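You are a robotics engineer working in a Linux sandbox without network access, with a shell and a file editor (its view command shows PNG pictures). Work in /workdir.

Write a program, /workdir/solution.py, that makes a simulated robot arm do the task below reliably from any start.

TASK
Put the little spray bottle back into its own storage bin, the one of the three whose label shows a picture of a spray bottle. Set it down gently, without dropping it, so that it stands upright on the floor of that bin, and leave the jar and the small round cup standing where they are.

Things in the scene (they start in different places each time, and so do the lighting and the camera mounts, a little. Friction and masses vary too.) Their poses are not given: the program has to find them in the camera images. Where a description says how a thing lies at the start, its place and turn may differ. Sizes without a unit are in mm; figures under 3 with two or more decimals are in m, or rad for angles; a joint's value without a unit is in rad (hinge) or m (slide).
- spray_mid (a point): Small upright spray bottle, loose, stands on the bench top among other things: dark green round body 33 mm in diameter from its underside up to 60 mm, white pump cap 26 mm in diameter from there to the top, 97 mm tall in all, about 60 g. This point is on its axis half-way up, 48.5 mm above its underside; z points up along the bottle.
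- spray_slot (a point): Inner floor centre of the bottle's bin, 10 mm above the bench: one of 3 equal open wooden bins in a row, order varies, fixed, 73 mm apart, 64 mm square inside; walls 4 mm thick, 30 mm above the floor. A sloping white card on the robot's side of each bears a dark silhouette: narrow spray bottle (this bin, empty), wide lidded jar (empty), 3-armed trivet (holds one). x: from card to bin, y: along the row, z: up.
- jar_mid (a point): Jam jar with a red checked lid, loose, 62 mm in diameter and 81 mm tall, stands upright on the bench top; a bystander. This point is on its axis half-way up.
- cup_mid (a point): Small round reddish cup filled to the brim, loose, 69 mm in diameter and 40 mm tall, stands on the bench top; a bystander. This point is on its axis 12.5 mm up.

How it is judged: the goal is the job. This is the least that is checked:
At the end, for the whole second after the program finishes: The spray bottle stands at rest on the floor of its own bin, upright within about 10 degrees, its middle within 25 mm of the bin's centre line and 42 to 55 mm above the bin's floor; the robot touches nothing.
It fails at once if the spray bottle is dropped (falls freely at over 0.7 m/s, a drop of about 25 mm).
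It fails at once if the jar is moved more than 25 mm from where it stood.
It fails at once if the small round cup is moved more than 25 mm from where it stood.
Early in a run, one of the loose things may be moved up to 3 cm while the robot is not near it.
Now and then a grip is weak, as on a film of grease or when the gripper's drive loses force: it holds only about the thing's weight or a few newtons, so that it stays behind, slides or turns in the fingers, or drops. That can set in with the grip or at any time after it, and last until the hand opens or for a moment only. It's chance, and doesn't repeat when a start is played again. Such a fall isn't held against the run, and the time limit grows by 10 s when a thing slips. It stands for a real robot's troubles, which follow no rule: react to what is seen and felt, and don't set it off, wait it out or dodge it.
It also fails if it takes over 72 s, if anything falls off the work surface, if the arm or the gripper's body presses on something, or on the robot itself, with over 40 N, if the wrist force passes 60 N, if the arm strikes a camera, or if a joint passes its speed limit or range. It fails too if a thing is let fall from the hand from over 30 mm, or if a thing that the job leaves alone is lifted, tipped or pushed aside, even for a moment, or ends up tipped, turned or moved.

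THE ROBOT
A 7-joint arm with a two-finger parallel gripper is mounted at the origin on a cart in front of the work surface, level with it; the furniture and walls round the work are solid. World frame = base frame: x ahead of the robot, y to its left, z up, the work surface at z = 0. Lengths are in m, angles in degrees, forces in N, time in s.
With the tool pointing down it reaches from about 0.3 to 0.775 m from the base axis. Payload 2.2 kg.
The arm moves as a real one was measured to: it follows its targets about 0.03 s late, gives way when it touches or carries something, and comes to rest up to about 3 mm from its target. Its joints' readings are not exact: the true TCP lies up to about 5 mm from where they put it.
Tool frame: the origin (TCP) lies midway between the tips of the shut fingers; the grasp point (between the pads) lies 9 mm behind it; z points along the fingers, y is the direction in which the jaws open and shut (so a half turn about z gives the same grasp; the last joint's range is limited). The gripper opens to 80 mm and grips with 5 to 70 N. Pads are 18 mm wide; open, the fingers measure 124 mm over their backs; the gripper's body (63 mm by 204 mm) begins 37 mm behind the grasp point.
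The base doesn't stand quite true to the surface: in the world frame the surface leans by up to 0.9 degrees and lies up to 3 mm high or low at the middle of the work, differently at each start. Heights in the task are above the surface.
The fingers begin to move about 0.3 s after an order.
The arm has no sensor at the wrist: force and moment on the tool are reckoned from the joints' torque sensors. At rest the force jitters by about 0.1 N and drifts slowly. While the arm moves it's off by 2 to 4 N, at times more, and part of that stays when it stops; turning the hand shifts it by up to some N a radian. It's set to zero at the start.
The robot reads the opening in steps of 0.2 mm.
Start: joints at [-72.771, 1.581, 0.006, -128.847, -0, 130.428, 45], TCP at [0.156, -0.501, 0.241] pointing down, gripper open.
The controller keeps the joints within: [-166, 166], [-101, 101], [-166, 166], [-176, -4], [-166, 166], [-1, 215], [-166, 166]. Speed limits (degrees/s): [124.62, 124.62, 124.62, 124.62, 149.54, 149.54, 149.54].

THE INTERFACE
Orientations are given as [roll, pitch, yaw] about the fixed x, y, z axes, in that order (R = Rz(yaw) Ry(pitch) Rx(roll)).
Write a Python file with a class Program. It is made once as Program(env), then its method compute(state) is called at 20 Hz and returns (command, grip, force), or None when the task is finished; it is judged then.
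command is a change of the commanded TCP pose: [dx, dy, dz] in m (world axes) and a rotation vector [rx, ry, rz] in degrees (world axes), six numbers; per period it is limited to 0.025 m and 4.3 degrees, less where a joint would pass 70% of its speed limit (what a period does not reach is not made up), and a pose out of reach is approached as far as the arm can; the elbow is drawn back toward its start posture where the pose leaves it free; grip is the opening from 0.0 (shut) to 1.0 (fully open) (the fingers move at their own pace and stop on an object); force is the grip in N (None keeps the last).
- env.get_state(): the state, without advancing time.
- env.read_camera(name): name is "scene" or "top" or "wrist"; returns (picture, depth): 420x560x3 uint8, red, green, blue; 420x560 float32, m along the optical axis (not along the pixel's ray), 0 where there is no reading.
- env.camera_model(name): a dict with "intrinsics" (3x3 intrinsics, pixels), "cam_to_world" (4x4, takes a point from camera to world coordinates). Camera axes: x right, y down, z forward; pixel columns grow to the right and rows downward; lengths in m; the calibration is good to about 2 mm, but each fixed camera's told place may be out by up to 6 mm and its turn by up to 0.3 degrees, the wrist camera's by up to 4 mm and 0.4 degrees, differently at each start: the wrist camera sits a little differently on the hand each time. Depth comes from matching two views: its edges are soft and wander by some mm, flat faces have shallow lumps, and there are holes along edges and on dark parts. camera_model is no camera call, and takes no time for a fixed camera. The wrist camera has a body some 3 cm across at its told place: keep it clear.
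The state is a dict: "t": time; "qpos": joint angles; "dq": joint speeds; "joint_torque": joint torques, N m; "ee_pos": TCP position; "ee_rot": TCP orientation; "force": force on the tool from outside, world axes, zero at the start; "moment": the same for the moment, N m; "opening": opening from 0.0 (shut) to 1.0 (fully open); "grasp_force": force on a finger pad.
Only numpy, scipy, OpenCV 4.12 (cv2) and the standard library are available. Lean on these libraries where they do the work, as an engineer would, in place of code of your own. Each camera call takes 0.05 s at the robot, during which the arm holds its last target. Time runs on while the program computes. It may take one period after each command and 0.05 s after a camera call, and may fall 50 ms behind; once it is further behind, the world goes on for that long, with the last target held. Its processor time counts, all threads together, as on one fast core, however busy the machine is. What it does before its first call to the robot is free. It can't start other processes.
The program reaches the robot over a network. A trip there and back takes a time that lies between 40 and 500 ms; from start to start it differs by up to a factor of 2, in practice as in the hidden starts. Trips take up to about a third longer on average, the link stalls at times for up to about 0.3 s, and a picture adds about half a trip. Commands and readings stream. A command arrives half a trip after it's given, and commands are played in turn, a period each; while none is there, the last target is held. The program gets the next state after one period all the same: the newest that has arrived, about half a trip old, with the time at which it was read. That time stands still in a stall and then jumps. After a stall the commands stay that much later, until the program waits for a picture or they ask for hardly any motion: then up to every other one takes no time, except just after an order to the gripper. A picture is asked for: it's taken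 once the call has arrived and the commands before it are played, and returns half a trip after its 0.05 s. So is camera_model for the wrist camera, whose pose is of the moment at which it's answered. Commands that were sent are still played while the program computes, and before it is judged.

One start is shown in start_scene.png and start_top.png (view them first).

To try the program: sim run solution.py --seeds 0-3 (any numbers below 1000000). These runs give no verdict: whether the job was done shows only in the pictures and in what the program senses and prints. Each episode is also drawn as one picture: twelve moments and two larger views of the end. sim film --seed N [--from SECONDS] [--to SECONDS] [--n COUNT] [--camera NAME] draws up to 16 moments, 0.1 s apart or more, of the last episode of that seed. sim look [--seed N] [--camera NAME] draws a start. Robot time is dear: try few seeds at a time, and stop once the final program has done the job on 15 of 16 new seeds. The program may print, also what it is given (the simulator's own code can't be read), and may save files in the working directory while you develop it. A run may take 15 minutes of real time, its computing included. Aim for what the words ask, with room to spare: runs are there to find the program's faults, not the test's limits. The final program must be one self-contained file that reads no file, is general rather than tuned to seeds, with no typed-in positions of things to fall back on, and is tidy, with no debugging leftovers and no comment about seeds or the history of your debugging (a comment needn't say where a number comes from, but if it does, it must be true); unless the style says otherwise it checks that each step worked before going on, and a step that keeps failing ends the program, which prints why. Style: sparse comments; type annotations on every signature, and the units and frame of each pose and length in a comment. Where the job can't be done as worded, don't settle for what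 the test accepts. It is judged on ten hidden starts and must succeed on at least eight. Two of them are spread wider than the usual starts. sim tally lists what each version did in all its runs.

View /workdir/start_scene.png

View /workdir/start_top.png

```bash
cd /workdir; ls -la; sim --help; sim run --help; sim look --help; sim film --help; nproc; python3 -c "import matplotlib; print(1)"
```

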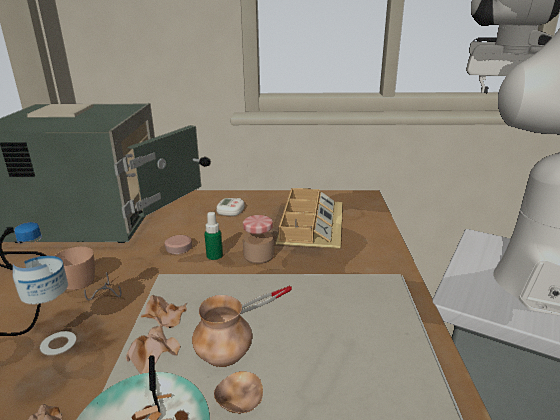

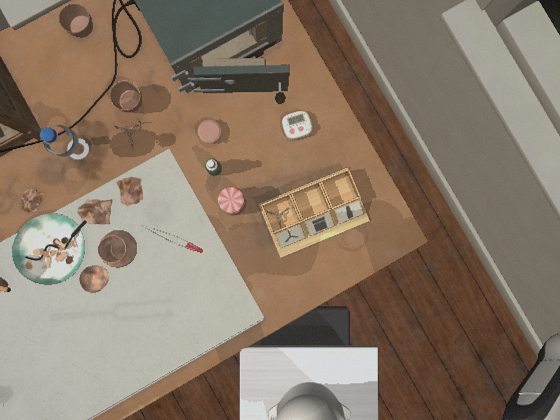

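```text
total 768
drwxr-xr-x  3 agent agent   4096 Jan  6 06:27 .
drwxr-xr-x 23 root  root    4096 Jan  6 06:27 ..
drwxr-xr-x  2 agent agent   4096 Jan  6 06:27 pics
-rw-r--r--  1 agent agent 385643 Jan  1  1970 start_scene.png
-rw-r--r--  1 agent agent 383896 Jan  1  1970 start_top.png
usage: sim [-h] {run,look,film,tally} ...

positional arguments:
  {run,look,film,tally}

options:
  -h, --help            show this help message and exit
usage: sim run [-h] [--seeds SEEDS] [--film] program

positional arguments:
  program

options:
  -h, --help     show this help message and exit
  --seeds SEEDS
  --film
usage: sim look [-h] [--seed SEED] [--camera CAMERA]

options:
  -h, --help       show this help message and exit
  --seed SEED
  --camera CAMERA
usage: sim film [-h] [--seed SEED] [--from START] [--to STOP] [--n N]
                [--camera CAMERA]

options:
  -h, --help       show this help message and exit
  --seed SEED
  --from START
  --to STOP
  --n N
  --camera CAMERA
4
Traceback (most recent call last):
  File "<string>", line 1, in <module>
    import matplotlib; print(1)
    ^^^^^^^^^^^^^^^^^
ModuleNotFoundError: No module named 'matplotlib'
```

```bash
cd /workdir; for s in 1 2 3 4 5 6; do sim look --seed $s --camera top; done; sim look --seed 1 --camera wrist; sim look --seed 1 --camera scene; ls pics; python3 -c "import cv2,scipy,numpy;print(cv2.__version__,scipy.__version__,numpy.__version__)"
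```

```text
picture: /workdir/pics/look_1.png
picture: /workdir/pics/look_2.png
picture: /workdir/pics/look_3.png
picture: /workdir/pics/look_4.png
picture: /workdir/pics/look_5.png
picture: /workdir/pics/look_6.png
picture: /workdir/pics/look_7.png
picture: /workdir/pics/look_8.png
look_1.png
look_2.png
look_3.png
look_4.png
look_5.png
look_6.png
look_7.png
look_8.png
4.12.0 1.16.1 2.3.5
```

```bash
cd /workdir; python3 -c "
import cv2,numpy as np
I=[cv2.imread(f'pics/look_{i}.png') for i in range(1,9)]
print([i.shape for i in I])
I.append(I[0]*0)
cv2.imwrite('m.png',np.vstack([np.hstack(I[k:k+3]) for k in (0,3,6)]))"
```

View /workdir/m.png

```text
[(420, 560, 3), (420, 560, 3), (420, 560, 3), (420, 560, 3), (420, 560, 3), (420, 560, 3), (420, 560, 3), (420, 560, 3)]
```

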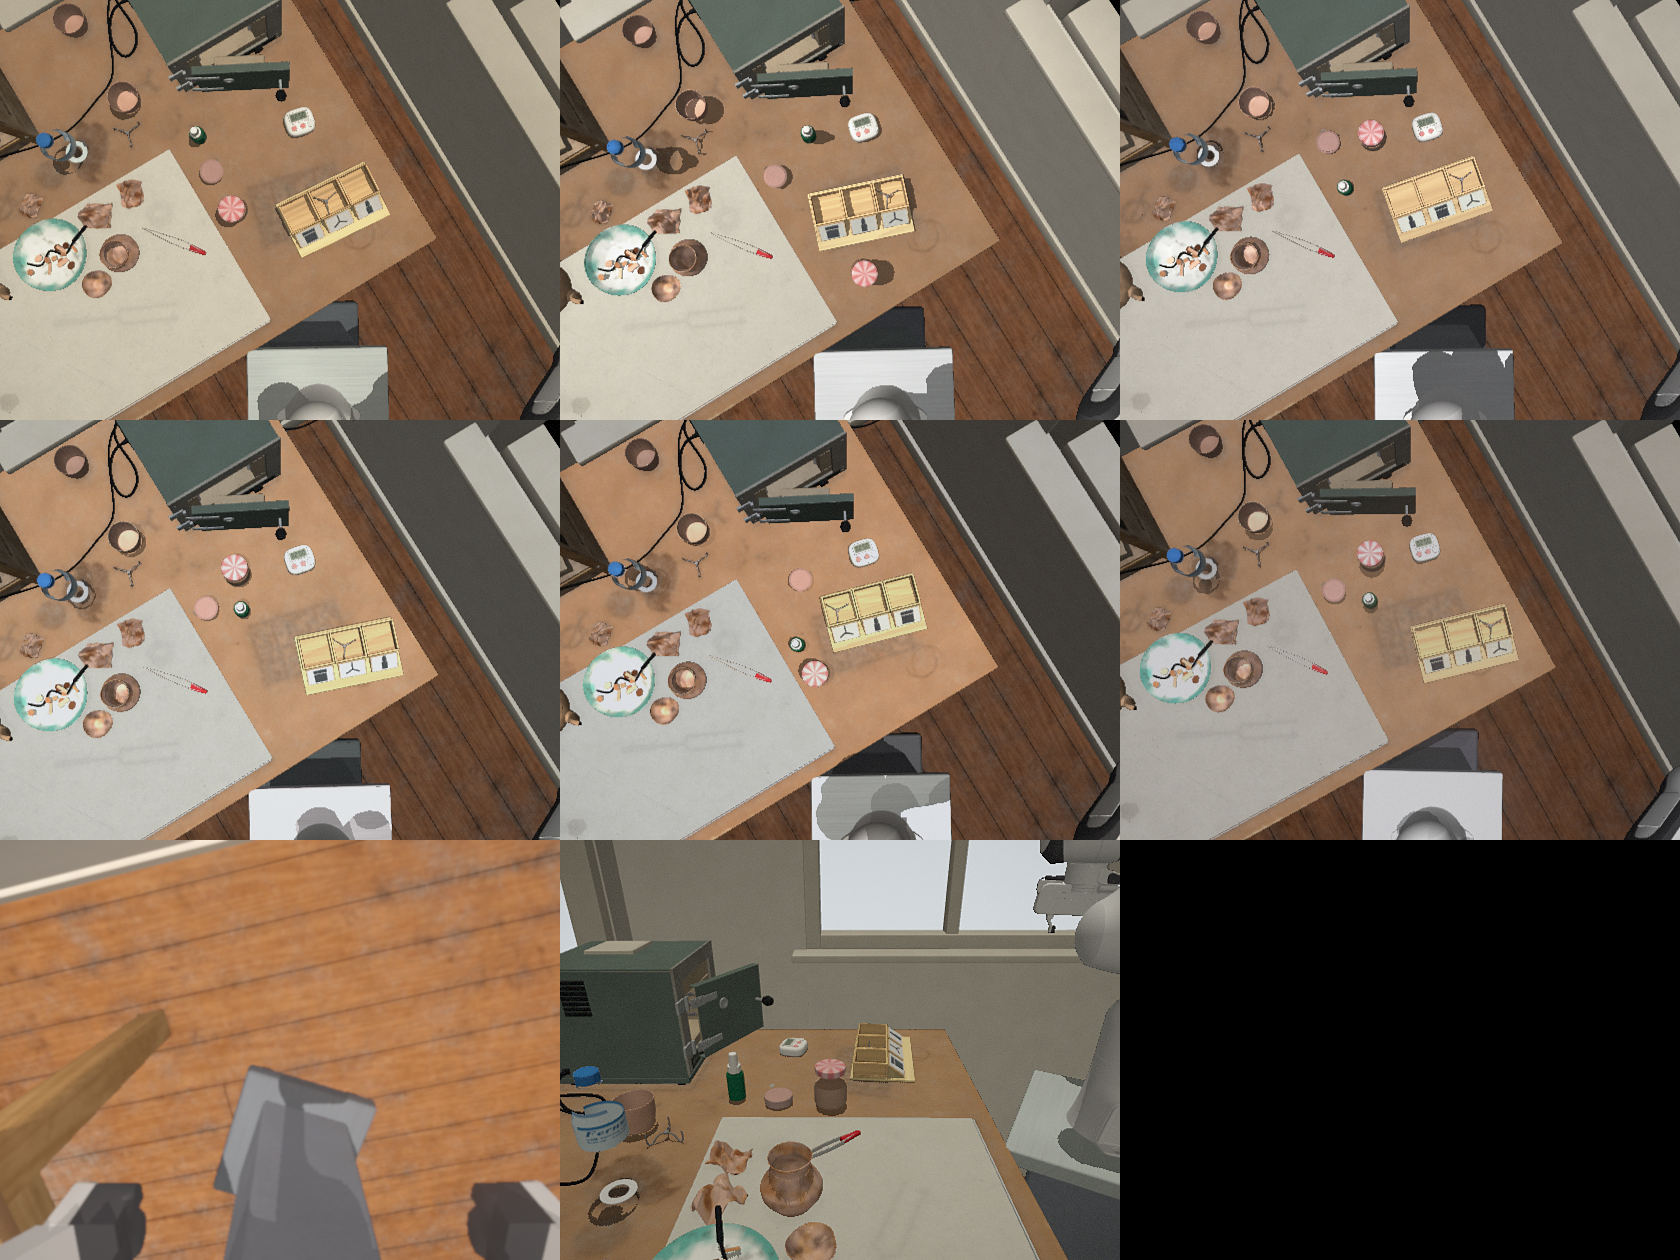

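```bash
cd /workdir; mkdir -p data; cat > probe0.py <<'E'
import numpy as np, pickle, time
class Program:
    def __init__(s, env):
        s.env=env
    def compute(s, st):
        d={'st':st}
        for c in ('top','scene','wrist'):
            d[c]=(*s.env.read_camera(c), s.env.camera_model(c))
            print(c,d[c][2], s.env.get_state()['t'])
        print(st)
        pickle.dump(d,open(f'data/p0_{time.time_ns()}.pk','wb'))
        return None
E
sim run probe0.py --seeds 1-2; ls data
```

```text
seed 1: ran (3.02 s)
  peaks (forces smoothed over 0.04 s; joint_speed as a share of its limit): {'wrist_N': 0.05, 'joint_speed': 0.0}
  printed:
    top {'intrinsics': array([[603.24517722,   0.        , 287.35485431],
           [  0.        , 603.24517722, 208.75366148],
           [  0.        ,   0.        ,   1.        ]]), 'cam_to_world': array([[-0.01922913, -0.99960242,  0.02062151,  0.43456061],
           [-0.99979062,  0.01908023, -0.00739344,  0.0779403 ],
           [ 0.00699703, -0.02075936, -0.99976002,  1.37448963],
           [ 0.        ,  0.        ,  0.        ,  1.        ]])} 0.325
    scene {'intrinsics': array([[438.27007201,   0.        , 280.3550632 ],
           [  0.        , 438.27007201, 210.71079753],
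           [  0.        ,   0.        ,   1.        ]]), 'cam_to_world': array([[-0.86327556, -0.22780364,  0.45040072,  0.09566945],
           [-0.50468616,  0.37744518, -0.77641936,  0.7916517 ],
           [ 0.00686958, -0.89757486, -0.44080854,  0.45606869],
           [ 0.        ,  0.        ,  0.        ,  1.        ]])} 0.8167
    wrist {'intrinsics': array([[441.8617864 ,   0.        , 283.94737316],
           [  0.        , 441.8617864 , 214.07995366],
           [  0.        ,   0.        ,   1.        ]]), 'cam_to_world': array([[-9.55190959e-01, -2.80345189e-01, -9.49568696e-02,
             1.83538627e-01],
           [-2.95990257e-01,  9.04696238e-01,  3.06454704e-01,
            -5.63546701e-01],
           [-5.97913533e-06,  3.20829070e-01, -9.47137111e-01,
             3.32295478e-01],
           [ 0.00000000e+00,  0.00000000e+00,  0.00000000e+00,
             1.00000000e+00]])} 1.575
    {'t': 0.0, 'qpos': array([-7.27712185e+01,  1.58325090e+00,  5.92807790e-03, -1.28939398e+02,
            2.33641482e-03,  1.30413262e+02,  4.50007095e+01]), 'dq': array([-0.14922239,  0.03636955,  0.18055786,  0.18147631,  0.10831532,
            0.08879698,  0.05842664]), 'joint_torque': array([  0.32288409, -29.60548759,   0.41930985,  21.8827367 ,
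             0.51002491,   2.61698334,   0.13052833]), 'ee_pos': array([ 0.15534238, -0.50074012,  0.24044118]), 'ee_rot': array([-1.79998062e+02,  1.09387457e-01, -7.27675829e+01]), 'force': array([0., 0., 0.]), 'moment': array([ 0.00302151, -0.00691308,  0.00204531]), 'grasp_force': 0.0, 'opening': 1.0005093167701864}
seed 2: ran (4.23 s)
  peaks (forces smoothed over 0.04 s; joint_speed as a share of its limit): {'wrist_N': 0.04, 'joint_speed': 0.0}
  printed:
    top {'intrinsics': array([[603.24517722,   0.        , 287.35485431],
           [  0.        , 603.24517722, 208.75366148],
           [  0.        ,   0.        ,   1.        ]]), 'cam_to_world': array([[-0.02940305, -0.99789016,  0.05788511,  0.4000635 ],
           [-0.9994556 ,  0.03021746,  0.01324451,  0.05469207],
           [-0.01496571, -0.05746417, -0.99823539,  1.40190072],
           [ 0.        ,  0.        ,  0.        ,  1.        ]])} 0.55
    scene {'intrinsics': array([[438.27007201,   0.        , 280.3550632 ],
           [  0.        , 438.27007201, 210.71079753],
           [  0.        ,   0.        ,   1.        ]]), 'cam_to_world': array([[-0.86998217, -0.21642133,  0.44304947,  0.06797957],
           [-0.49305937,  0.39065989, -0.77735276,  0.76780202],
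           [-0.00484595, -0.89473273, -0.4465757 ,  0.46347578],
           [ 0.        ,  0.        ,  0.        ,  1.        ]])} 1.3583
    wrist {'intrinsics': array([[441.8617864 ,   0.        , 283.94737316],
           [  0.        , 441.8617864 , 214.07995366],
           [  0.        ,   0.        ,   1.        ]]), 'cam_to_world': array([[-9.55191271e-01, -2.80344812e-01, -9.49548444e-02,
             1.83537908e-01],
           [-2.95989250e-01,  9.04696597e-01,  3.06454616e-01,
            -5.63543844e-01],
           [-7.63702892e-06,  3.20828387e-01, -9.47137343e-01,
             3.32297723e-01],
           [ 0.00000000e+00,  0.00000000e+00,  0.00000000e+00,
             1.00000000e+00]])} 2.6833
    {'t': 0.0, 'qpos': array([-7.27700189e+01,  1.58302223e+00,  6.46882856e-03, -1.28938873e+02,
            1.49128692e-03,  1.30414020e+02,  4.50012783e+01]), 'dq': array([ 0.10770595,  0.03920124,  0.09049916, -0.11554353,  0.10631612,
            0.03078094,  0.00240693]), 'joint_torque': array([ -0.21056826, -29.50924716,  -0.16353358,  21.89050324,
             0.48867663,   2.61308939,   0.07997655]), 'ee_pos': array([ 0.15535814, -0.50074256,  0.2404484 ]), 'ee_rot': array([-1.79998690e+02,  1.07875321e-01, -7.27658636e+01]), 'force': array([0., 0., 0.]), 'moment': array([ 0.00076096,  0.00396997, -0.00216219]), 'grasp_force': 0.0, 'opening': 1.0005093167701864}
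2 run
p0_1799216944835969594.pk
p0_1799216946207170326.pk
```

```bash
cd /workdir; cat > util.py <<'E'
import numpy as np, cv2, pickle, glob
from scipy.spatial.transform import Rotation as R
def cloud(rgb,dep,m):
    K=m['intrinsics'];T=m['cam_to_world']
    v,u=np.mgrid[:420,:560]
    P=np.dstack([(u-K[0,2])/K[0,0]*dep,(v-K[1,2])/K[1,1]*dep,dep])
    return P@T[:3,:3].T+T[:3,3]
def hm(P,dep,lo=-0.02,hi=0.12):
    im=cv2.applyColorMap(np.clip((P[...,2]-lo)/(hi-lo)*255,0,255).astype('u1'),cv2.COLORMAP_TURBO);im[dep<=0]=0;return im
E
python3 -c "
from util import *
rows=[]
for f in sorted(glob.glob('data/p0*')):
    d=pickle.load(open(f,'rb'))
    r,dep,m=d['top'];P=cloud(r,dep,m)
    a=cv2.resize(np.hstack([r[30:310,150:430,::-1],hm(P,dep)[30:310,150:430]]),None,fx=2,fy=2,interpolation=0)
    r,dep,m=d['scene'];P=cloud(r,dep,m)
    b=cv2.resize(hm(P,dep)[70:350,100:380],None,fx=2,fy=2,interpolation=0)
    rows.append(np.hstack([a,b]))
    st=d['st'];T=np.eye(4);T[:3,:3]=R.from_euler('xyz',st['ee_rot'],degrees=True).as_matrix();T[:3,3]=st['ee_pos']
    print(np.round(np.linalg.inv(T)@d['wrist'][2]['cam_to_world'],4))
    P=cloud(*d['top'])
    for px in [(75,250),(95,281),(50,230),(135,198),(210,232),(122,300),(145,45),(215,330)]: print(px,P[px].round(3))
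cv2.imwrite('m.png',np.vstack(rows))"
```

View /workdir/m.png

```text
[[-3.000e-04 -9.477e-01 -3.190e-01  6.820e-02]
 [ 1.000e+00 -3.000e-04 -1.000e-04 -8.300e-03]
 [-0.000e+00 -3.190e-01  9.477e-01 -9.200e-02]
 [ 0.000e+00  0.000e+00  0.000e+00  1.000e+00]]
(75, 250) [0.731 0.139 0.163]
(95, 281) [0.696 0.077 0.131]
(50, 230) [0.809 0.186 0.069]
(135, 198) [0.627 0.261 0.056]
(210, 232) [0.461 0.187 0.081]
(122, 300) [0.658 0.036 0.018]
(145, 45) [0.435 0.078 1.374]
(215, 330) [ 0.447 -0.027  0.029]
[[-3.000e-04 -9.477e-01 -3.190e-01  6.820e-02]
 [ 1.000e+00 -3.000e-04 -1.000e-04 -8.300e-03]
 [-0.000e+00 -3.190e-01  9.477e-01 -9.200e-02]
 [ 0.000e+00  0.000e+00  0.000e+00  1.000e+00]]
(75, 250) [0.741 0.138 0.207]
(95, 281) [0.4   0.055 1.402]
(50, 230) [0.833 0.189 0.087]
(135, 198) [0.66  0.277 0.006]
(210, 232) [ 0.483  0.203 -0.004]
(122, 300) [0.681 0.038 0.016]
(145, 45) [0.4   0.055 1.402]
(215, 330) [ 0.462 -0.024  0.03 ]
```

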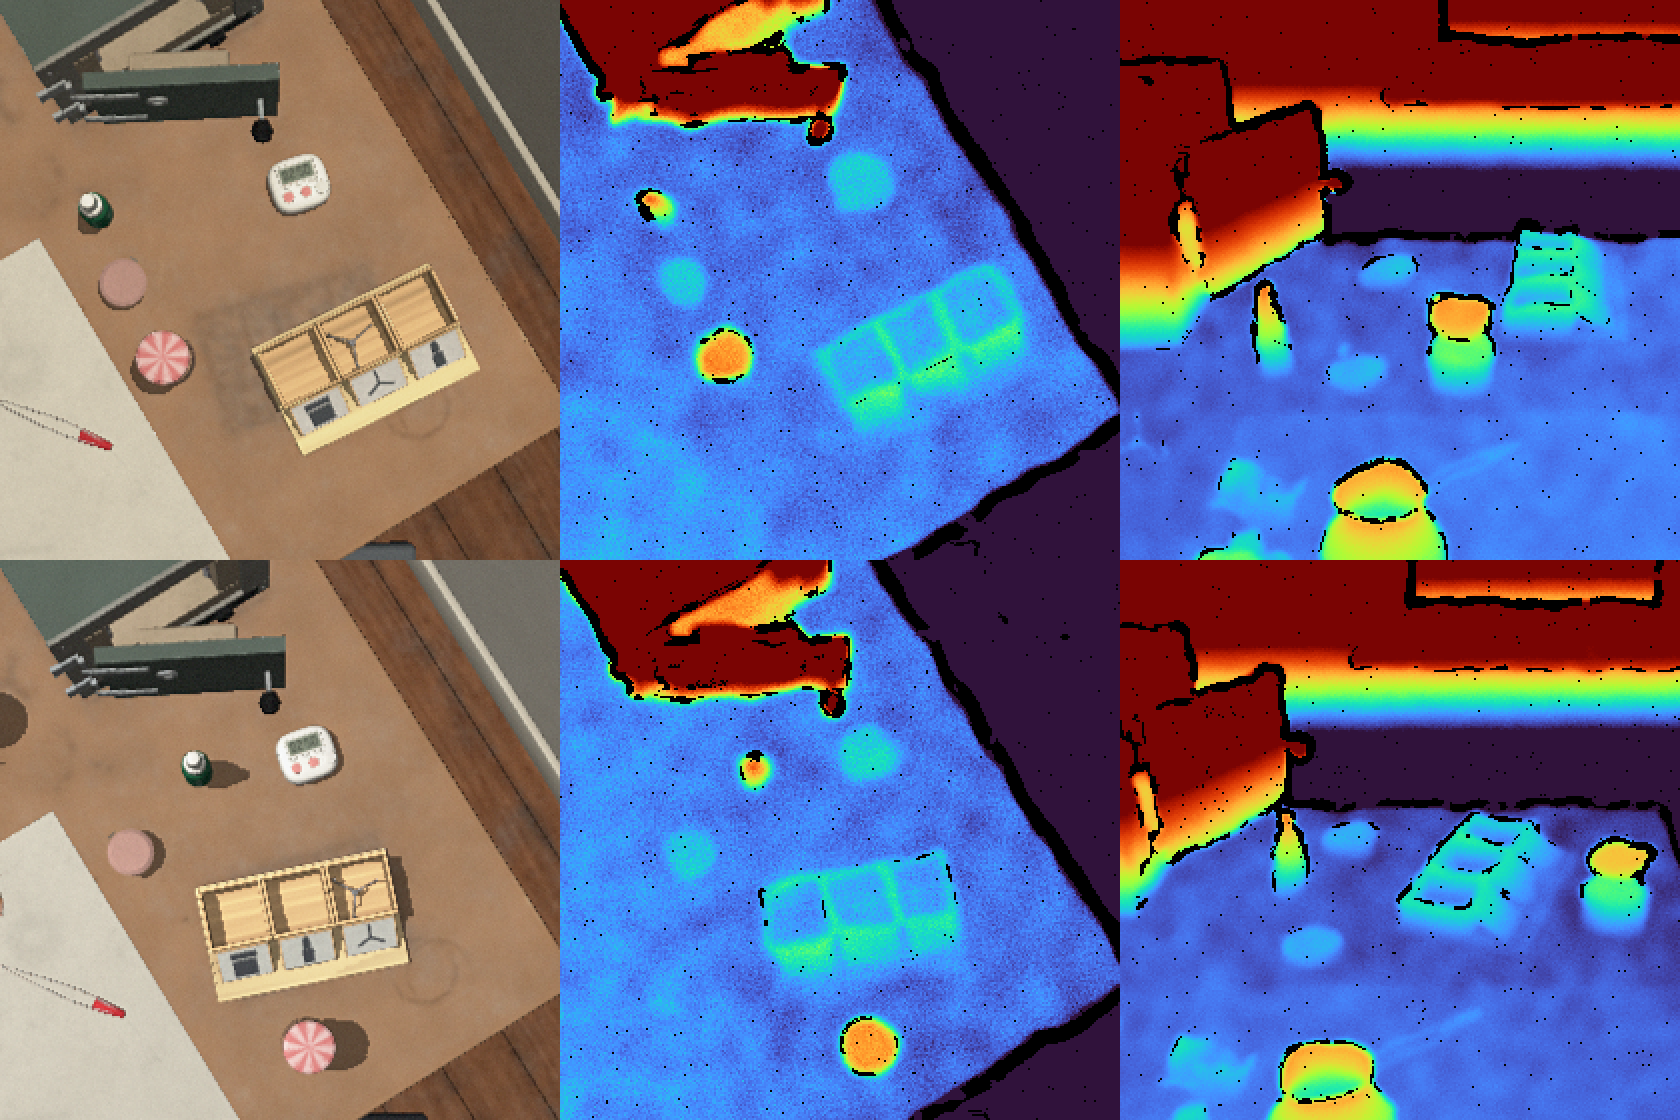

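```bash
cd /workdir; cat > probe1.py <<'E'
import numpy as np, pickle, time, cv2
from scipy.spatial.transform import Rotation as R
def cloud(rgb,dep,m):
    K=m['intrinsics'];T=m['cam_to_world']
    v,u=np.mgrid[:420,:560]
    P=np.dstack([(u-K[0,2])/K[0,0]*dep,(v-K[1,2])/K[1,1]*dep,dep])
    return P@T[:3,:3].T+T[:3,3]
class Program:
    def __init__(s, env):
        s.env=env; s.g=s.run(); s.log=[]; s.pics=[]; s.grip=1.0
    def compute(s, st):
        s.st=st
        c=next(s.g,None)
        if c is None:
            pickle.dump((s.log,s.pics),open(f'data/p1_{time.time_ns()}.pk','wb')); return None
        s.log.append((st,s.p.copy(),s.yaw))
        return c,s.grip,30
    def move(s,p,yaw,v=0.25,w=60):
        d=np.array(p)-s.p; a=yaw-s.yaw
        n=int(max(np.linalg.norm(d)/v,abs(a)/w,0.3)*1.57*20)
        u=np.diff((1-np.cos(np.linspace(0,np.pi,n+1)))/2)
        for k in u:
            s.p=s.p+d*k; s.yaw+=a*k
            yield np.r_[d*k,0,0,a*k]
    def wait(s,n):
        for _ in range(n): yield np.zeros(6)
    def pic(s,c='wrist'):
        x=(*s.env.read_camera(c), s.env.camera_model(c), s.env.get_state()); s.pics.append(x); return x[:3]
    def run(s):
        s.p=np.array(s.st['ee_pos']); s.yaw=s.st['ee_rot'][2]
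        r,d,m=s.pic('top'); P=cloud(r,d,m); h=cv2.cvtColor(r,cv2.COLOR_RGB2HSV)
        g=(h[...,0]>60)&(h[...,0]<90)&(h[...,1]>150)&(d>0)&(P[...,2]<.1)&(P[...,2]>.01)&(abs(P[...,1]-.1)<.25)&(P[...,0]<.71)
        b=np.median(P[g],0); print(b,g.sum())
        yield from s.move([.42,0,.28],60,w=70)
        yield from s.move([.42,0,.22],190,w=70)
        yield from s.wait(6); s.pic()
        yield from s.move([.42,0,.14],190)
        yield from s.wait(6); s.pic()
        yield from s.move([.45,.1,.26],190)
        yield from s.move([b[0]-.05,b[1],.24],190)
        yield from s.wait(6); s.pic()
        yield from s.move([b[0]-.04,b[1],.14],190)
        s.grip=.65
        yield from s.wait(20); s.pic()
        yield from s.move([b[0]-.04,b[1],.12],190,v=.01)
        s.grip=0
        yield from s.wait(25); s.pic(); s.pic('top'); s.pic('scene')
E
sim run probe1.py --seeds 1; python3 -c "
from util import *
log,pics=pickle.load(open(sorted(glob.glob('data/p1*'))[-1],'rb'))
I=[np.vstack([p[0][...,::-1],hm(cloud(*p[:3]),p[1])]) for p in pics[1:7]]
cv2.imwrite('m.png',np.vstack([np.hstack(I[:3]),np.hstack(I[3:])]))
for st,p,y in log[::8]: print(round(st['t'],2),((st['ee_pos']-p)*1e3).round(1),round(y,1),st['ee_rot'].round(1),st['force'].round(1),round(st['opening'],2),st['qpos'].round(0))
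"
```

View /workdir/m.png

```text
seed 1: ran (22.62 s, 0.05 s of it while the program computed)
  peaks (forces smoothed over 0.04 s; joint_speed as a share of its limit): {'wrist_N': 2.59, 'joint_speed': 0.45}
  printed:
    [0.62159063 0.25574964 0.03236939] 46
seed 1 drawn, picture: /workdir/pics/film_3_1.png
1 run
0.0 [-0.1 -0.2 -0. ] -72.7 [-1.80e+02  1.00e-01 -7.28e+01] [0. 0. 0.] 1.0 [ -73.    2.    0. -129.    0.  130.   45.]
0.73 [-10.2 -19.6  -1.5] -67.6 [-1.80e+02  1.00e-01 -7.27e+01] [-1.  -0.  -0.3] 1.0 [ -73.    2.    0. -129.    0.  130.   45.]
1.13 [-23.3 -46.7  -3.5] -54.9 [-180.     0.2  -66.7] [1.2 0.8 0.6] 1.0 [ -72.   -1.    1. -132.    0.  131.   41.]
1.53 [-34.1 -67.4  -5.2] -36.1 [179.8   0.3 -53.2] [1.4 2.4 0.1] 1.0 [ -69.   -7.    3. -139.    0.  131.   32.]
1.93 [-40.1 -79.9  -6.5] -13.7 [179.8   0.2 -33.9] [ 2.1  2.4 -0.6] 1.0 [ -62.  -16.    5. -146.    2.  131.   21.]
2.33 [-41.6 -82.2  -6.4] 9.6 [179.7   0.2 -11.3] [ 2.2  3.2 -0.3] 1.0 [ -52.  -23.    8. -152.    4.  129.    9.]
2.73 [-37.9 -74.5  -5.8] 31.0 [179.7   0.2  12. ] [ 0.1  5.2 -0.9] 1.0 [ -40.  -28.   11. -154.    6.  127.   -1.]
3.13 [-31.1 -57.4  -3.9] 47.7 [1.796e+02 1.000e-01 3.290e+01] [0.5 6.6 0.5] 1.0 [ -29.  -27.   13. -153.    7.  126.   -9.]
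3.53 [-18.2 -33.7  -2.5] 57.7 [ 1.798e+02 -1.000e-01  4.900e+01] [ 0.6  7.2 -1.4] 1.0 [ -20.  -24.   14. -149.    7.  126.  -15.]
3.93 [-3.9 -6.9 -0.4] 60.4 [179.8  -0.   58.1] [0.3 7.2 0.9] 1.0 [ -15.  -21.   14. -146.    6.  126.  -19.]
4.33 [-0.1 -0.9  4.4] 69.3 [179.8  -0.   60.6] [-2.1  7.  -0.5] 1.0 [ -12.  -20.   12. -146.    5.  126.  -20.]
4.73 [-0.3 -0.5  9.3] 88.5 [-1.80e+02  1.00e-01  7.07e+01] [-1.5  7.1 -0.1] 1.0 [  -9.  -19.    9. -146.    4.  127.  -29.]
5.13 [-0.2 -0.3 12.1] 114.5 [-180.     0.2   90.8] [-2.   6.8  1. ] 1.0 [  -5.  -18.    5. -146.    2.  128.  -47.]
5.53 [-0.1 -0.3 12.9] 142.4 [-179.9    0.2  117.2] [-3.1  6.5  0.1] 1.0 [  -1.  -17.    1. -147.    0.  130.  -72.]
5.93 [-0.  -0.3 11.5] 167.1 [-1.799e+02  1.000e-01  1.450e+02] [-5.1  4.9  0.4] 1.0 [   2.  -16.   -2. -148.   -1.  132.  -99.]
6.33 [ 0.  -0.3  8.1] 184.0 [-1.799e+02  1.000e-01  1.691e+02] [-5.4  3.1  0.1] 1.0 [   5.  -15.   -5. -149.   -2.  134. -123.]
6.73 [ 0.1 -0.5  3.4] 190.0 [-1.80e+02  1.00e-01 -1.75e+02] [-4.7  1.8 -0.1] 1.0 [   6.  -14.   -6. -150.   -2.  136. -138.]
7.91 [ 0.2 -1.1  8.8] 190.0 [-1.799e+02  1.000e-01 -1.701e+02] [-4.1  1.1  0.7] 1.0 [   5.  -14.   -6. -150.   -2.  136. -143.]
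8.31 [-0.6 -1.  73. ] 190.0 [-179.9   -0.  -170.1] [-4.4  1.   2.7] 1.0 [   5.  -13.   -6. -150.   -2.  137. -144.]
9.48 [-0.5 -3.8 -2.3] 190.0 [-1.799e+02  1.000e-01 -1.701e+02] [-4.8  1.8  0.1] 1.0 [   4.   -2.   -5. -153.   -1.  150. -145.]
9.88 [-14.  -51.7 -61.2] 190.0 [-179.9    0.3 -169.9] [-5.7  0.7 -2.4] 1.0 [   4.   -3.   -4. -152.   -1.  150. -144.]
10.28 [-10.9 -40.9 -47.9] 190.0 [-179.9    0.5 -169.9] [-4.4  2.   0.1] 1.0 [   7.   -9.    0. -146.   -0.  138. -137.]
10.68 [-22.5 -30.9   5. ] 190.0 [-179.9    0.2 -170. ] [-4.3  1.7  0.4] 1.0 [  10.  -11.    3. -140.    1.  129. -133.]
11.08 [-58.  -73.4   9.8] 190.0 [ 179.9    0.3 -169.9] [-5.5  1.5 -0. ] 1.0 [  11.   -5.    4. -134.    1.  130. -130.]
11.48 [-33.3 -41.9   4.8] 190.0 [ 179.7    0.4 -169.9] [-4.2  1.6 -0.1] 1.0 [  15.   10.    6. -118.   -1.  128. -123.]
11.88 [0.5 0.3 1.2] 190.0 [ 179.7    0.2 -170. ] [-3.7  1.3 -0.5] 1.0 [  18.   18.    6. -107.   -2.  125. -120.]
13.06 [-7.8 -1.3 82.9] 190.0 [-180.     0.  -170.1] [-4.6  1.7  2.4] 1.0 [  19.   18.    6. -107.   -2.  125. -120.]
13.46 [-1.1 -1.4  4.9] 190.0 [ 1.798e+02 -1.000e-01 -1.702e+02] [-3.9  2.7 -1. ] 1.0 [  20.   27.    4. -108.   -2.  135. -120.]
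13.86 [ 0.8 -1.1  0.6] 190.0 [-180.     0.2 -170.1] [-4.2  3.  -1.6] 1.0 [  20.   27.    4. -108.   -2.  136. -120.]
14.26 [ 0.7 -1.1  0.4] 190.0 [-180.     0.2 -170.1] [-4.2  2.9 -1.1] 0.65 [  21.   27.    3. -108.   -2.  136. -120.]
15.43 [ 0.6 -1.2  1.3] 190.0 [-1.800e+02  1.000e-01 -1.701e+02] [-4.4  3.  -1. ] 0.65 [  21.   27.    3. -108.   -2.  136. -120.]
15.82 [ 0.5 -1.2  3.3] 190.0 [-1.800e+02  1.000e-01 -1.701e+02] [-5.1  3.  -1.4] 0.65 [  22.   28.    2. -108.   -2.  136. -120.]
16.23 [ 0.4 -1.2  4.2] 190.0 [-1.799e+02  1.000e-01 -1.701e+02] [-5.7  1.5  0.3] 0.65 [  22.   28.    2. -108.   -1.  136. -120.]
16.63 [ 0.5 -1.2  4.6] 190.0 [-1.799e+02  1.000e-01 -1.701e+02] [-5.4  2.4  0.6] 0.65 [  22.   28.    2. -108.   -1.  136. -120.]
17.03 [ 0.5 -1.2  4.4] 190.0 [-1.799e+02  1.000e-01 -1.701e+02] [-5.1  1.3  0.9] 0.65 [  22.   29.    1. -108.   -1.  137. -121.]
17.43 [ 0.5 -1.2  3.7] 190.0 [-1.799e+02  1.000e-01 -1.701e+02] [-4.5  1.9  0.3] 0.65 [  22.   29.    1. -108.   -1.  137. -121.]
17.83 [ 0.5 -1.2  2.5] 190.0 [-1.799e+02  1.000e-01 -1.701e+02] [-4.6  3.3  0.8] 0.65 [  23.   29.    1. -108.   -1.  137. -121.]
18.23 [ 0.5 -1.2  1.2] 190.0 [-1.799e+02  1.000e-01 -1.701e+02] [-4.8  1.6  0.9] 0.65 [  23.   29.    1. -108.   -1.  138. -121.]
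18.63 [ 0.5 -1.1  1. ] 190.0 [-1.800e+02  1.000e-01 -1.701e+02] [-4.9  1.7  1. ] 0.65 [  23.   29.    1. -108.   -1.  138. -121.]
19.03 [ 0.5 -1.1  0.9] 190.0 [-1.800e+02  1.000e-01 -1.701e+02] [-4.9  1.3  1. ] 0.32 [  23.   29.    1. -108.   -1.  138. -121.]
```

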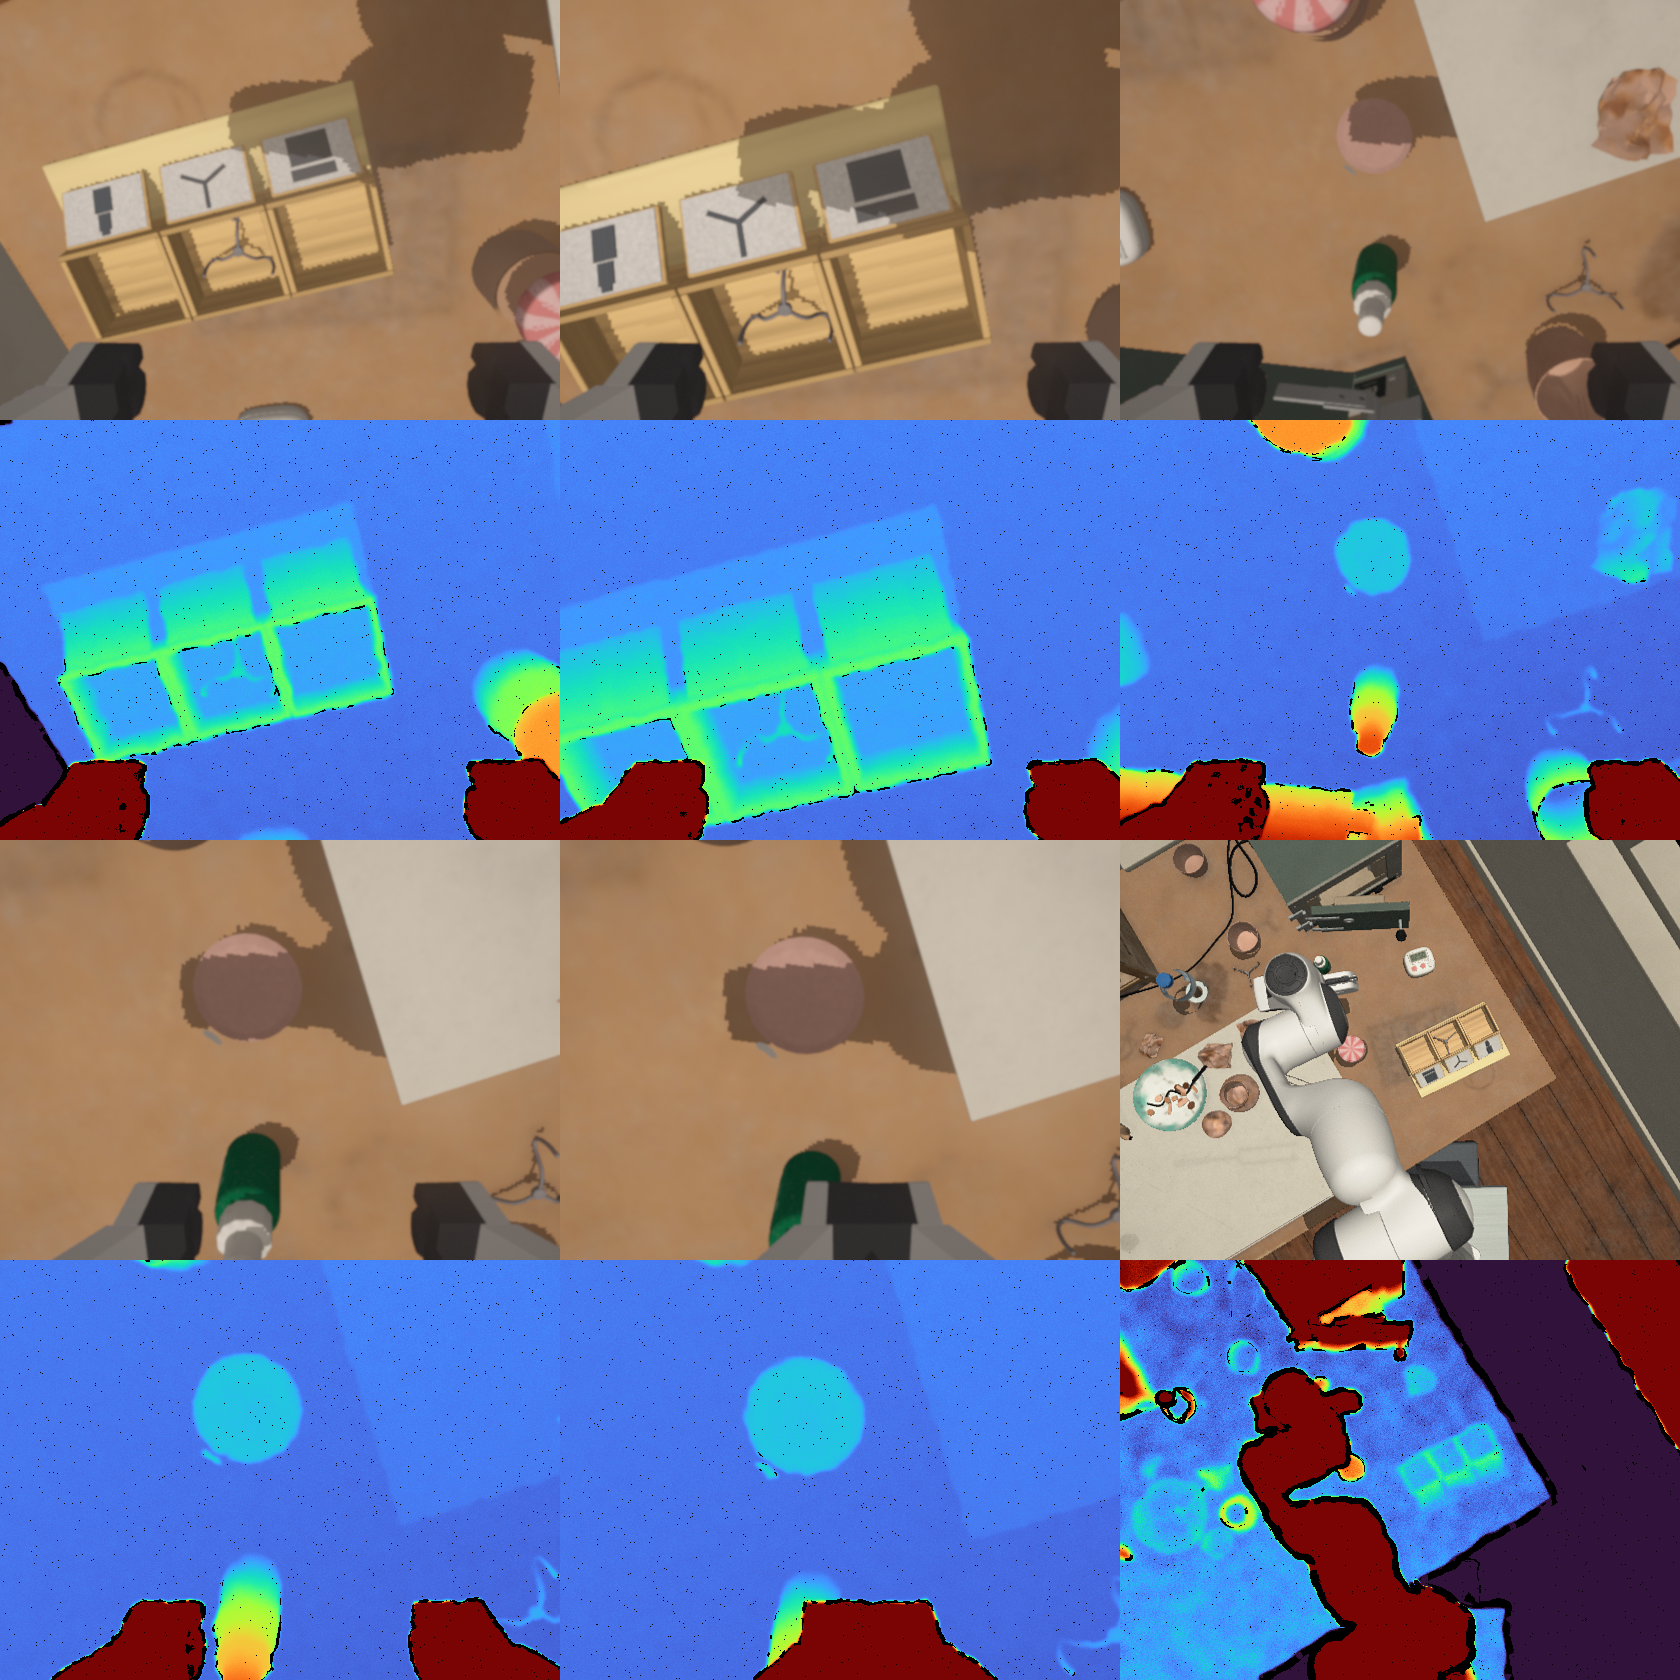

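```bash
cd /workdir; cat > an1.py <<'E'
from util import *
log,pics=pickle.load(open(sorted(glob.glob('data/p1*'))[-1],'rb'))
def scat(A,C,lo,hi,s=4000):
    W=((np.array(hi)-lo)*s).astype(int);im=np.full((W[1],W[0],3),200,'u1')
    for x in np.arange(np.ceil(lo[0]*100),hi[0]*100): cv2.line(im,(int((x/100-lo[0])*s),0),(int((x/100-lo[0])*s),W[1]),(255,0,0) if x==0 else (170,170,170))
    for y in np.arange(np.ceil(lo[1]*100),hi[1]*100): k=W[1]-1-int((y/100-lo[1])*s);cv2.line(im,(0,k),(W[0],k),(255,0,0) if y==0 else (170,170,170))
    q=((A-lo)*s).astype(int);k=(q>=0).all(1)&(q<W).all(1)
    for a,c in zip(q[k],C[k]): cv2.circle(im,(a[0],W[1]-1-a[1]),1,tuple(int(x) for x in c[::-1]),-1)
    return im
def pad(I): 
    h=max(i.shape[0] for i in I);return np.hstack([np.pad(i,((0,h-i.shape[0]),(0,10),(0,0))) for i in I])
if __name__=='__main__':
  r,d,m,st=pics[1];P=cloud(r,d,m);ok=(d>0.15)
  w=ok&(P[...,2]>.034)&(P[...,2]<.05)&(P[...,1]<.12)&(P[...,0]<.56)
  rc=cv2.minAreaRect(P[w][:,:2].astype('f4')*1000);print(rc)
  a=np.radians(rc[2] if rc[1][0]<rc[1][1] else rc[2]-90);Rz=R.from_euler('z',a).as_matrix()
  Q=(P[ok]-[rc[0][0]/1e3,rc[0][1]/1e3,0])@Rz;C=r[ok];o=np.argsort(Q[:,2]);Q=Q[o];C=C[o]
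  A=scat(Q[:,:2],C,(-.12,-.125),(.06,.125),3000)
  k=abs(Q[:,1]-.073)<.015;B=scat(Q[k][:,[0,2]],C[k],(-.12,-.01),(.06,.06),4000)
  r,d,m,st=pics[3];P=cloud(r,d,m);k=(d>.15)&(np.linalg.norm(P[...,:2]-[.628,.262],axis=2)<.035)&(P[...,2]>.005)
  Q=P[k];top=Q[Q[:,2]>Q[:,2].max()-.004].mean(0);print(top)
  D=scat(np.c_[np.linalg.norm(Q[:,:2]-top[:2],axis=1),Q[:,2]],r[k],(-.01,-.005),(.04,.11),6000)
  out=[]
  for i in (4,5):
    r,d,m,st=pics[i];P=cloud(r,d,m);Q=(P-st['ee_pos'])@R.from_euler('xyz',st['ee_rot'],degrees=True).as_matrix();k=(d>0)&(Q[...,2]<.01)
    out+=[scat(Q[k][:,[1,2]],r[k],(-.06,-.05),(.06,.01),4000),scat(Q[k][:,[0,2]],r[k],(-.03,-.05),(.03,.01),4000)]
  X=pad([A,B,D]);Y=pad(out);W=max(X.shape[1],Y.shape[1])
  cv2.imwrite('m.png',np.vstack([np.pad(i,((0,5),(0,W-i.shape[1]),(0,0))) for i in (X,Y)]))
  # FK
  DH=[(0,.333,0),(0,0,-90),(0,.316,90),(.0825,0,90),(-.0825,.384,-90),(0,0,90),(.088,0,90)]
  for st,_,_ in log[::60]:
    T=np.eye(4)
    for (a,d,al),q in zip(DH,st['qpos']):
        A=np.eye(4);A[:3,:3]=R.from_euler('XZ',[al,q],degrees=True).as_matrix();A[:3,3]=[a,-d*np.sin(np.radians(al)),d*np.cos(np.radians(al))];T=T@A
    print((T[:3,:3].T@(st['ee_pos']-T[:3,3])).round(4),(R.from_matrix(T[:3,:3]).inv()*R.from_euler('xyz',st['ee_rot'],degrees=True)).as_rotvec(degrees=True).round(2))
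  for p in pics[1:6]:
    st=p[3];T=np.eye(4);T[:3,:3]=R.from_euler('xyz',st['ee_rot'],degrees=True).as_matrix();T[:3,3]=st['ee_pos'];print((np.linalg.inv(T)@p[2]['cam_to_world'])[:3].round(4).ravel())
  r=pics[3][0];h=cv2.cvtColor(r,cv2.COLOR_RGB2HSV);print(h[245:335:6,253])
E
python3 an1.py
```

View /workdir/m.png

```text
((486.0475769042969, -40.403778076171875), (86.40391540527344, 221.02407836914062), 25.305023193359375)
[0.65690115 0.24360313 0.09213003]
[-0.     -0.      0.2192] [  0.  -0. -45.]
[ 0.     -0.      0.2192] [  0.   0. -45.]
[0.     0.     0.2192] [ -0.   0. -45.]
[0.     0.     0.2192] [ -0.   0. -45.]
[0.     0.     0.2192] [ -0.   0. -45.]
[0.     0.     0.2192] [ -0.   0. -45.]
[-2.000e-04 -9.477e-01 -3.190e-01  6.820e-02  1.000e+00 -2.000e-04
 -1.000e-04 -8.300e-03 -0.000e+00 -3.190e-01  9.477e-01 -9.200e-02]
[-2.000e-04 -9.478e-01 -3.190e-01  6.820e-02  1.000e+00 -2.000e-04
 -1.000e-04 -8.300e-03 -0.000e+00 -3.190e-01  9.478e-01 -9.200e-02]
[-3.000e-04 -9.477e-01 -3.190e-01  6.820e-02  1.000e+00 -2.000e-04
 -1.000e-04 -8.300e-03 -0.000e+00 -3.190e-01  9.477e-01 -9.200e-02]
[-3.000e-04 -9.477e-01 -3.190e-01  6.820e-02  1.000e+00 -3.000e-04
 -1.000e-04 -8.300e-03 -0.000e+00 -3.190e-01  9.477e-01 -9.200e-02]
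[-3.000e-04 -9.477e-01 -3.190e-01  6.820e-02  1.000e+00 -3.000e-04
 -1.000e-04 -8.300e-03 -0.000e+00 -3.190e-01  9.477e-01 -9.200e-02]
[[ 58  90  51]
 [ 65 110  51]
 [ 67 115  51]
 [ 68 132  52]
 [ 70 147  52]
 [ 74 181  76]
 [ 33  30  94]
 [ 16  37 117]
 [ 16  27 200]
 [ 15  34 119]
 [ 17  35 117]
 [ 15  34 121]
 [ 16  29 184]
 [ 16  25 212]
 [ 16  25 212]]
```

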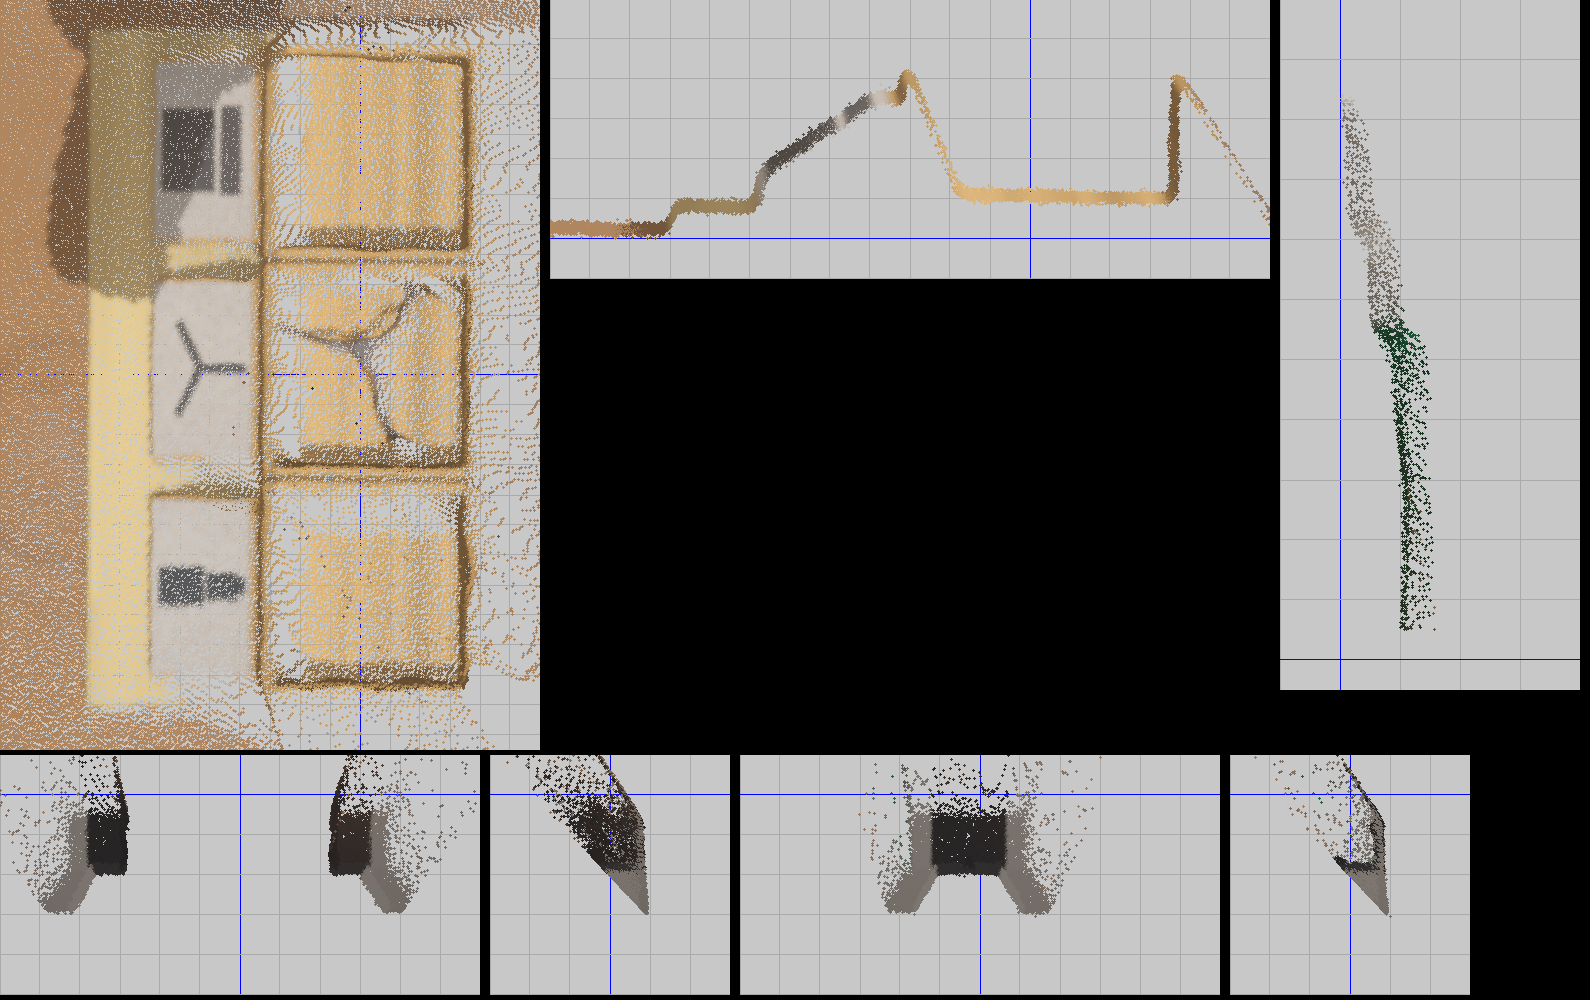

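```bash
cd /workdir; cat > an2.py <<'E'
from an1 import *
from scipy.optimize import least_squares
out=[]
for i in (3,4):
    r,d,m,st=pics[i];P=cloud(r,d,m);h=cv2.cvtColor(r,cv2.COLOR_RGB2HSV)
    g=(h[...,0]>55)&(h[...,0]<95)&(h[...,1]>120)&(d>0)&(P[...,2]<.048)&(P[...,2]>.01)&(np.linalg.norm(P[...,:2]-[.657,.244],axis=2)<.03)
    g=cv2.erode(g.astype('u1'),np.ones((5,5)))>0
    G=P[g];f=least_squares(lambda c:np.linalg.norm(G[:,:2]-c,axis=1)-.0165,[.66,.244],loss='cauchy',f_scale=.001);print(f.x,np.std(f.fun),g.sum())
    k=(d>.1)&(np.linalg.norm(P[...,:2]-f.x,axis=2)<.025)&(P[...,2]>.002);Q=P[k]
    out.append(scat(np.c_[np.linalg.norm(Q[:,:2]-f.x,axis=1),Q[:,2]],r[k],(-.01,-.005),(.04,.11),6000))
    out.append(cv2.resize(r[220:420,200:310,::-1],None,fx=3.4,fy=3.4))
    print(np.median(P[(d>0)&(abs(P[...,2])<.01)&(np.linalg.norm(P[...,:2]-f.x,axis=2)<.05)][:,2]))
r=pics[-1][0];out.append(cv2.resize(r[200:275,155:195,::-1],None,fx=9,fy=9,interpolation=cv2.INTER_CUBIC))
cv2.imwrite('m.png',pad(out))
for f in sorted(glob.glob('data/p0*')):
  d=pickle.load(open(f,'rb'))
  for c in('top','scene'):
    h=cv2.cvtColor(d[c][0],cv2.COLOR_RGB2HSV);P=cloud(*d[c])
    g=(h[...,0]>55)&(h[...,0]<95)&(h[...,1]>130)&(h[...,2]>15)
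    n,l,s,_=cv2.connectedComponentsWithStats(g.astype('u1'))
    print(c,[(s[k,4],np.median(P[l==k],0).round(2).tolist(),np.median(h[l==k],0).tolist()) for k in range(1,n) if s[k,4]>8])
E
python3 an2.py
```

View /workdir/m.png

```text
[0.66279044 0.2388237 ] 0.00036054329901842906 134
-0.0011752029039614753
[0.66191102 0.24072838] 0.0005911515740750837 1535
-0.0015339390982165024
top [(np.int32(64), [0.62, 0.26, 0.04], [74.0, 166.0, 52.0])]
scene [(np.int32(426), [0.63, 0.27, 0.03], [75.0, 215.5, 53.5])]
top [(np.int32(58), [0.64, 0.15, 0.05], [75.0, 172.5, 48.0])]
scene [(np.int32(334), [0.64, 0.17, 0.02], [76.0, 206.5, 69.0])]
```

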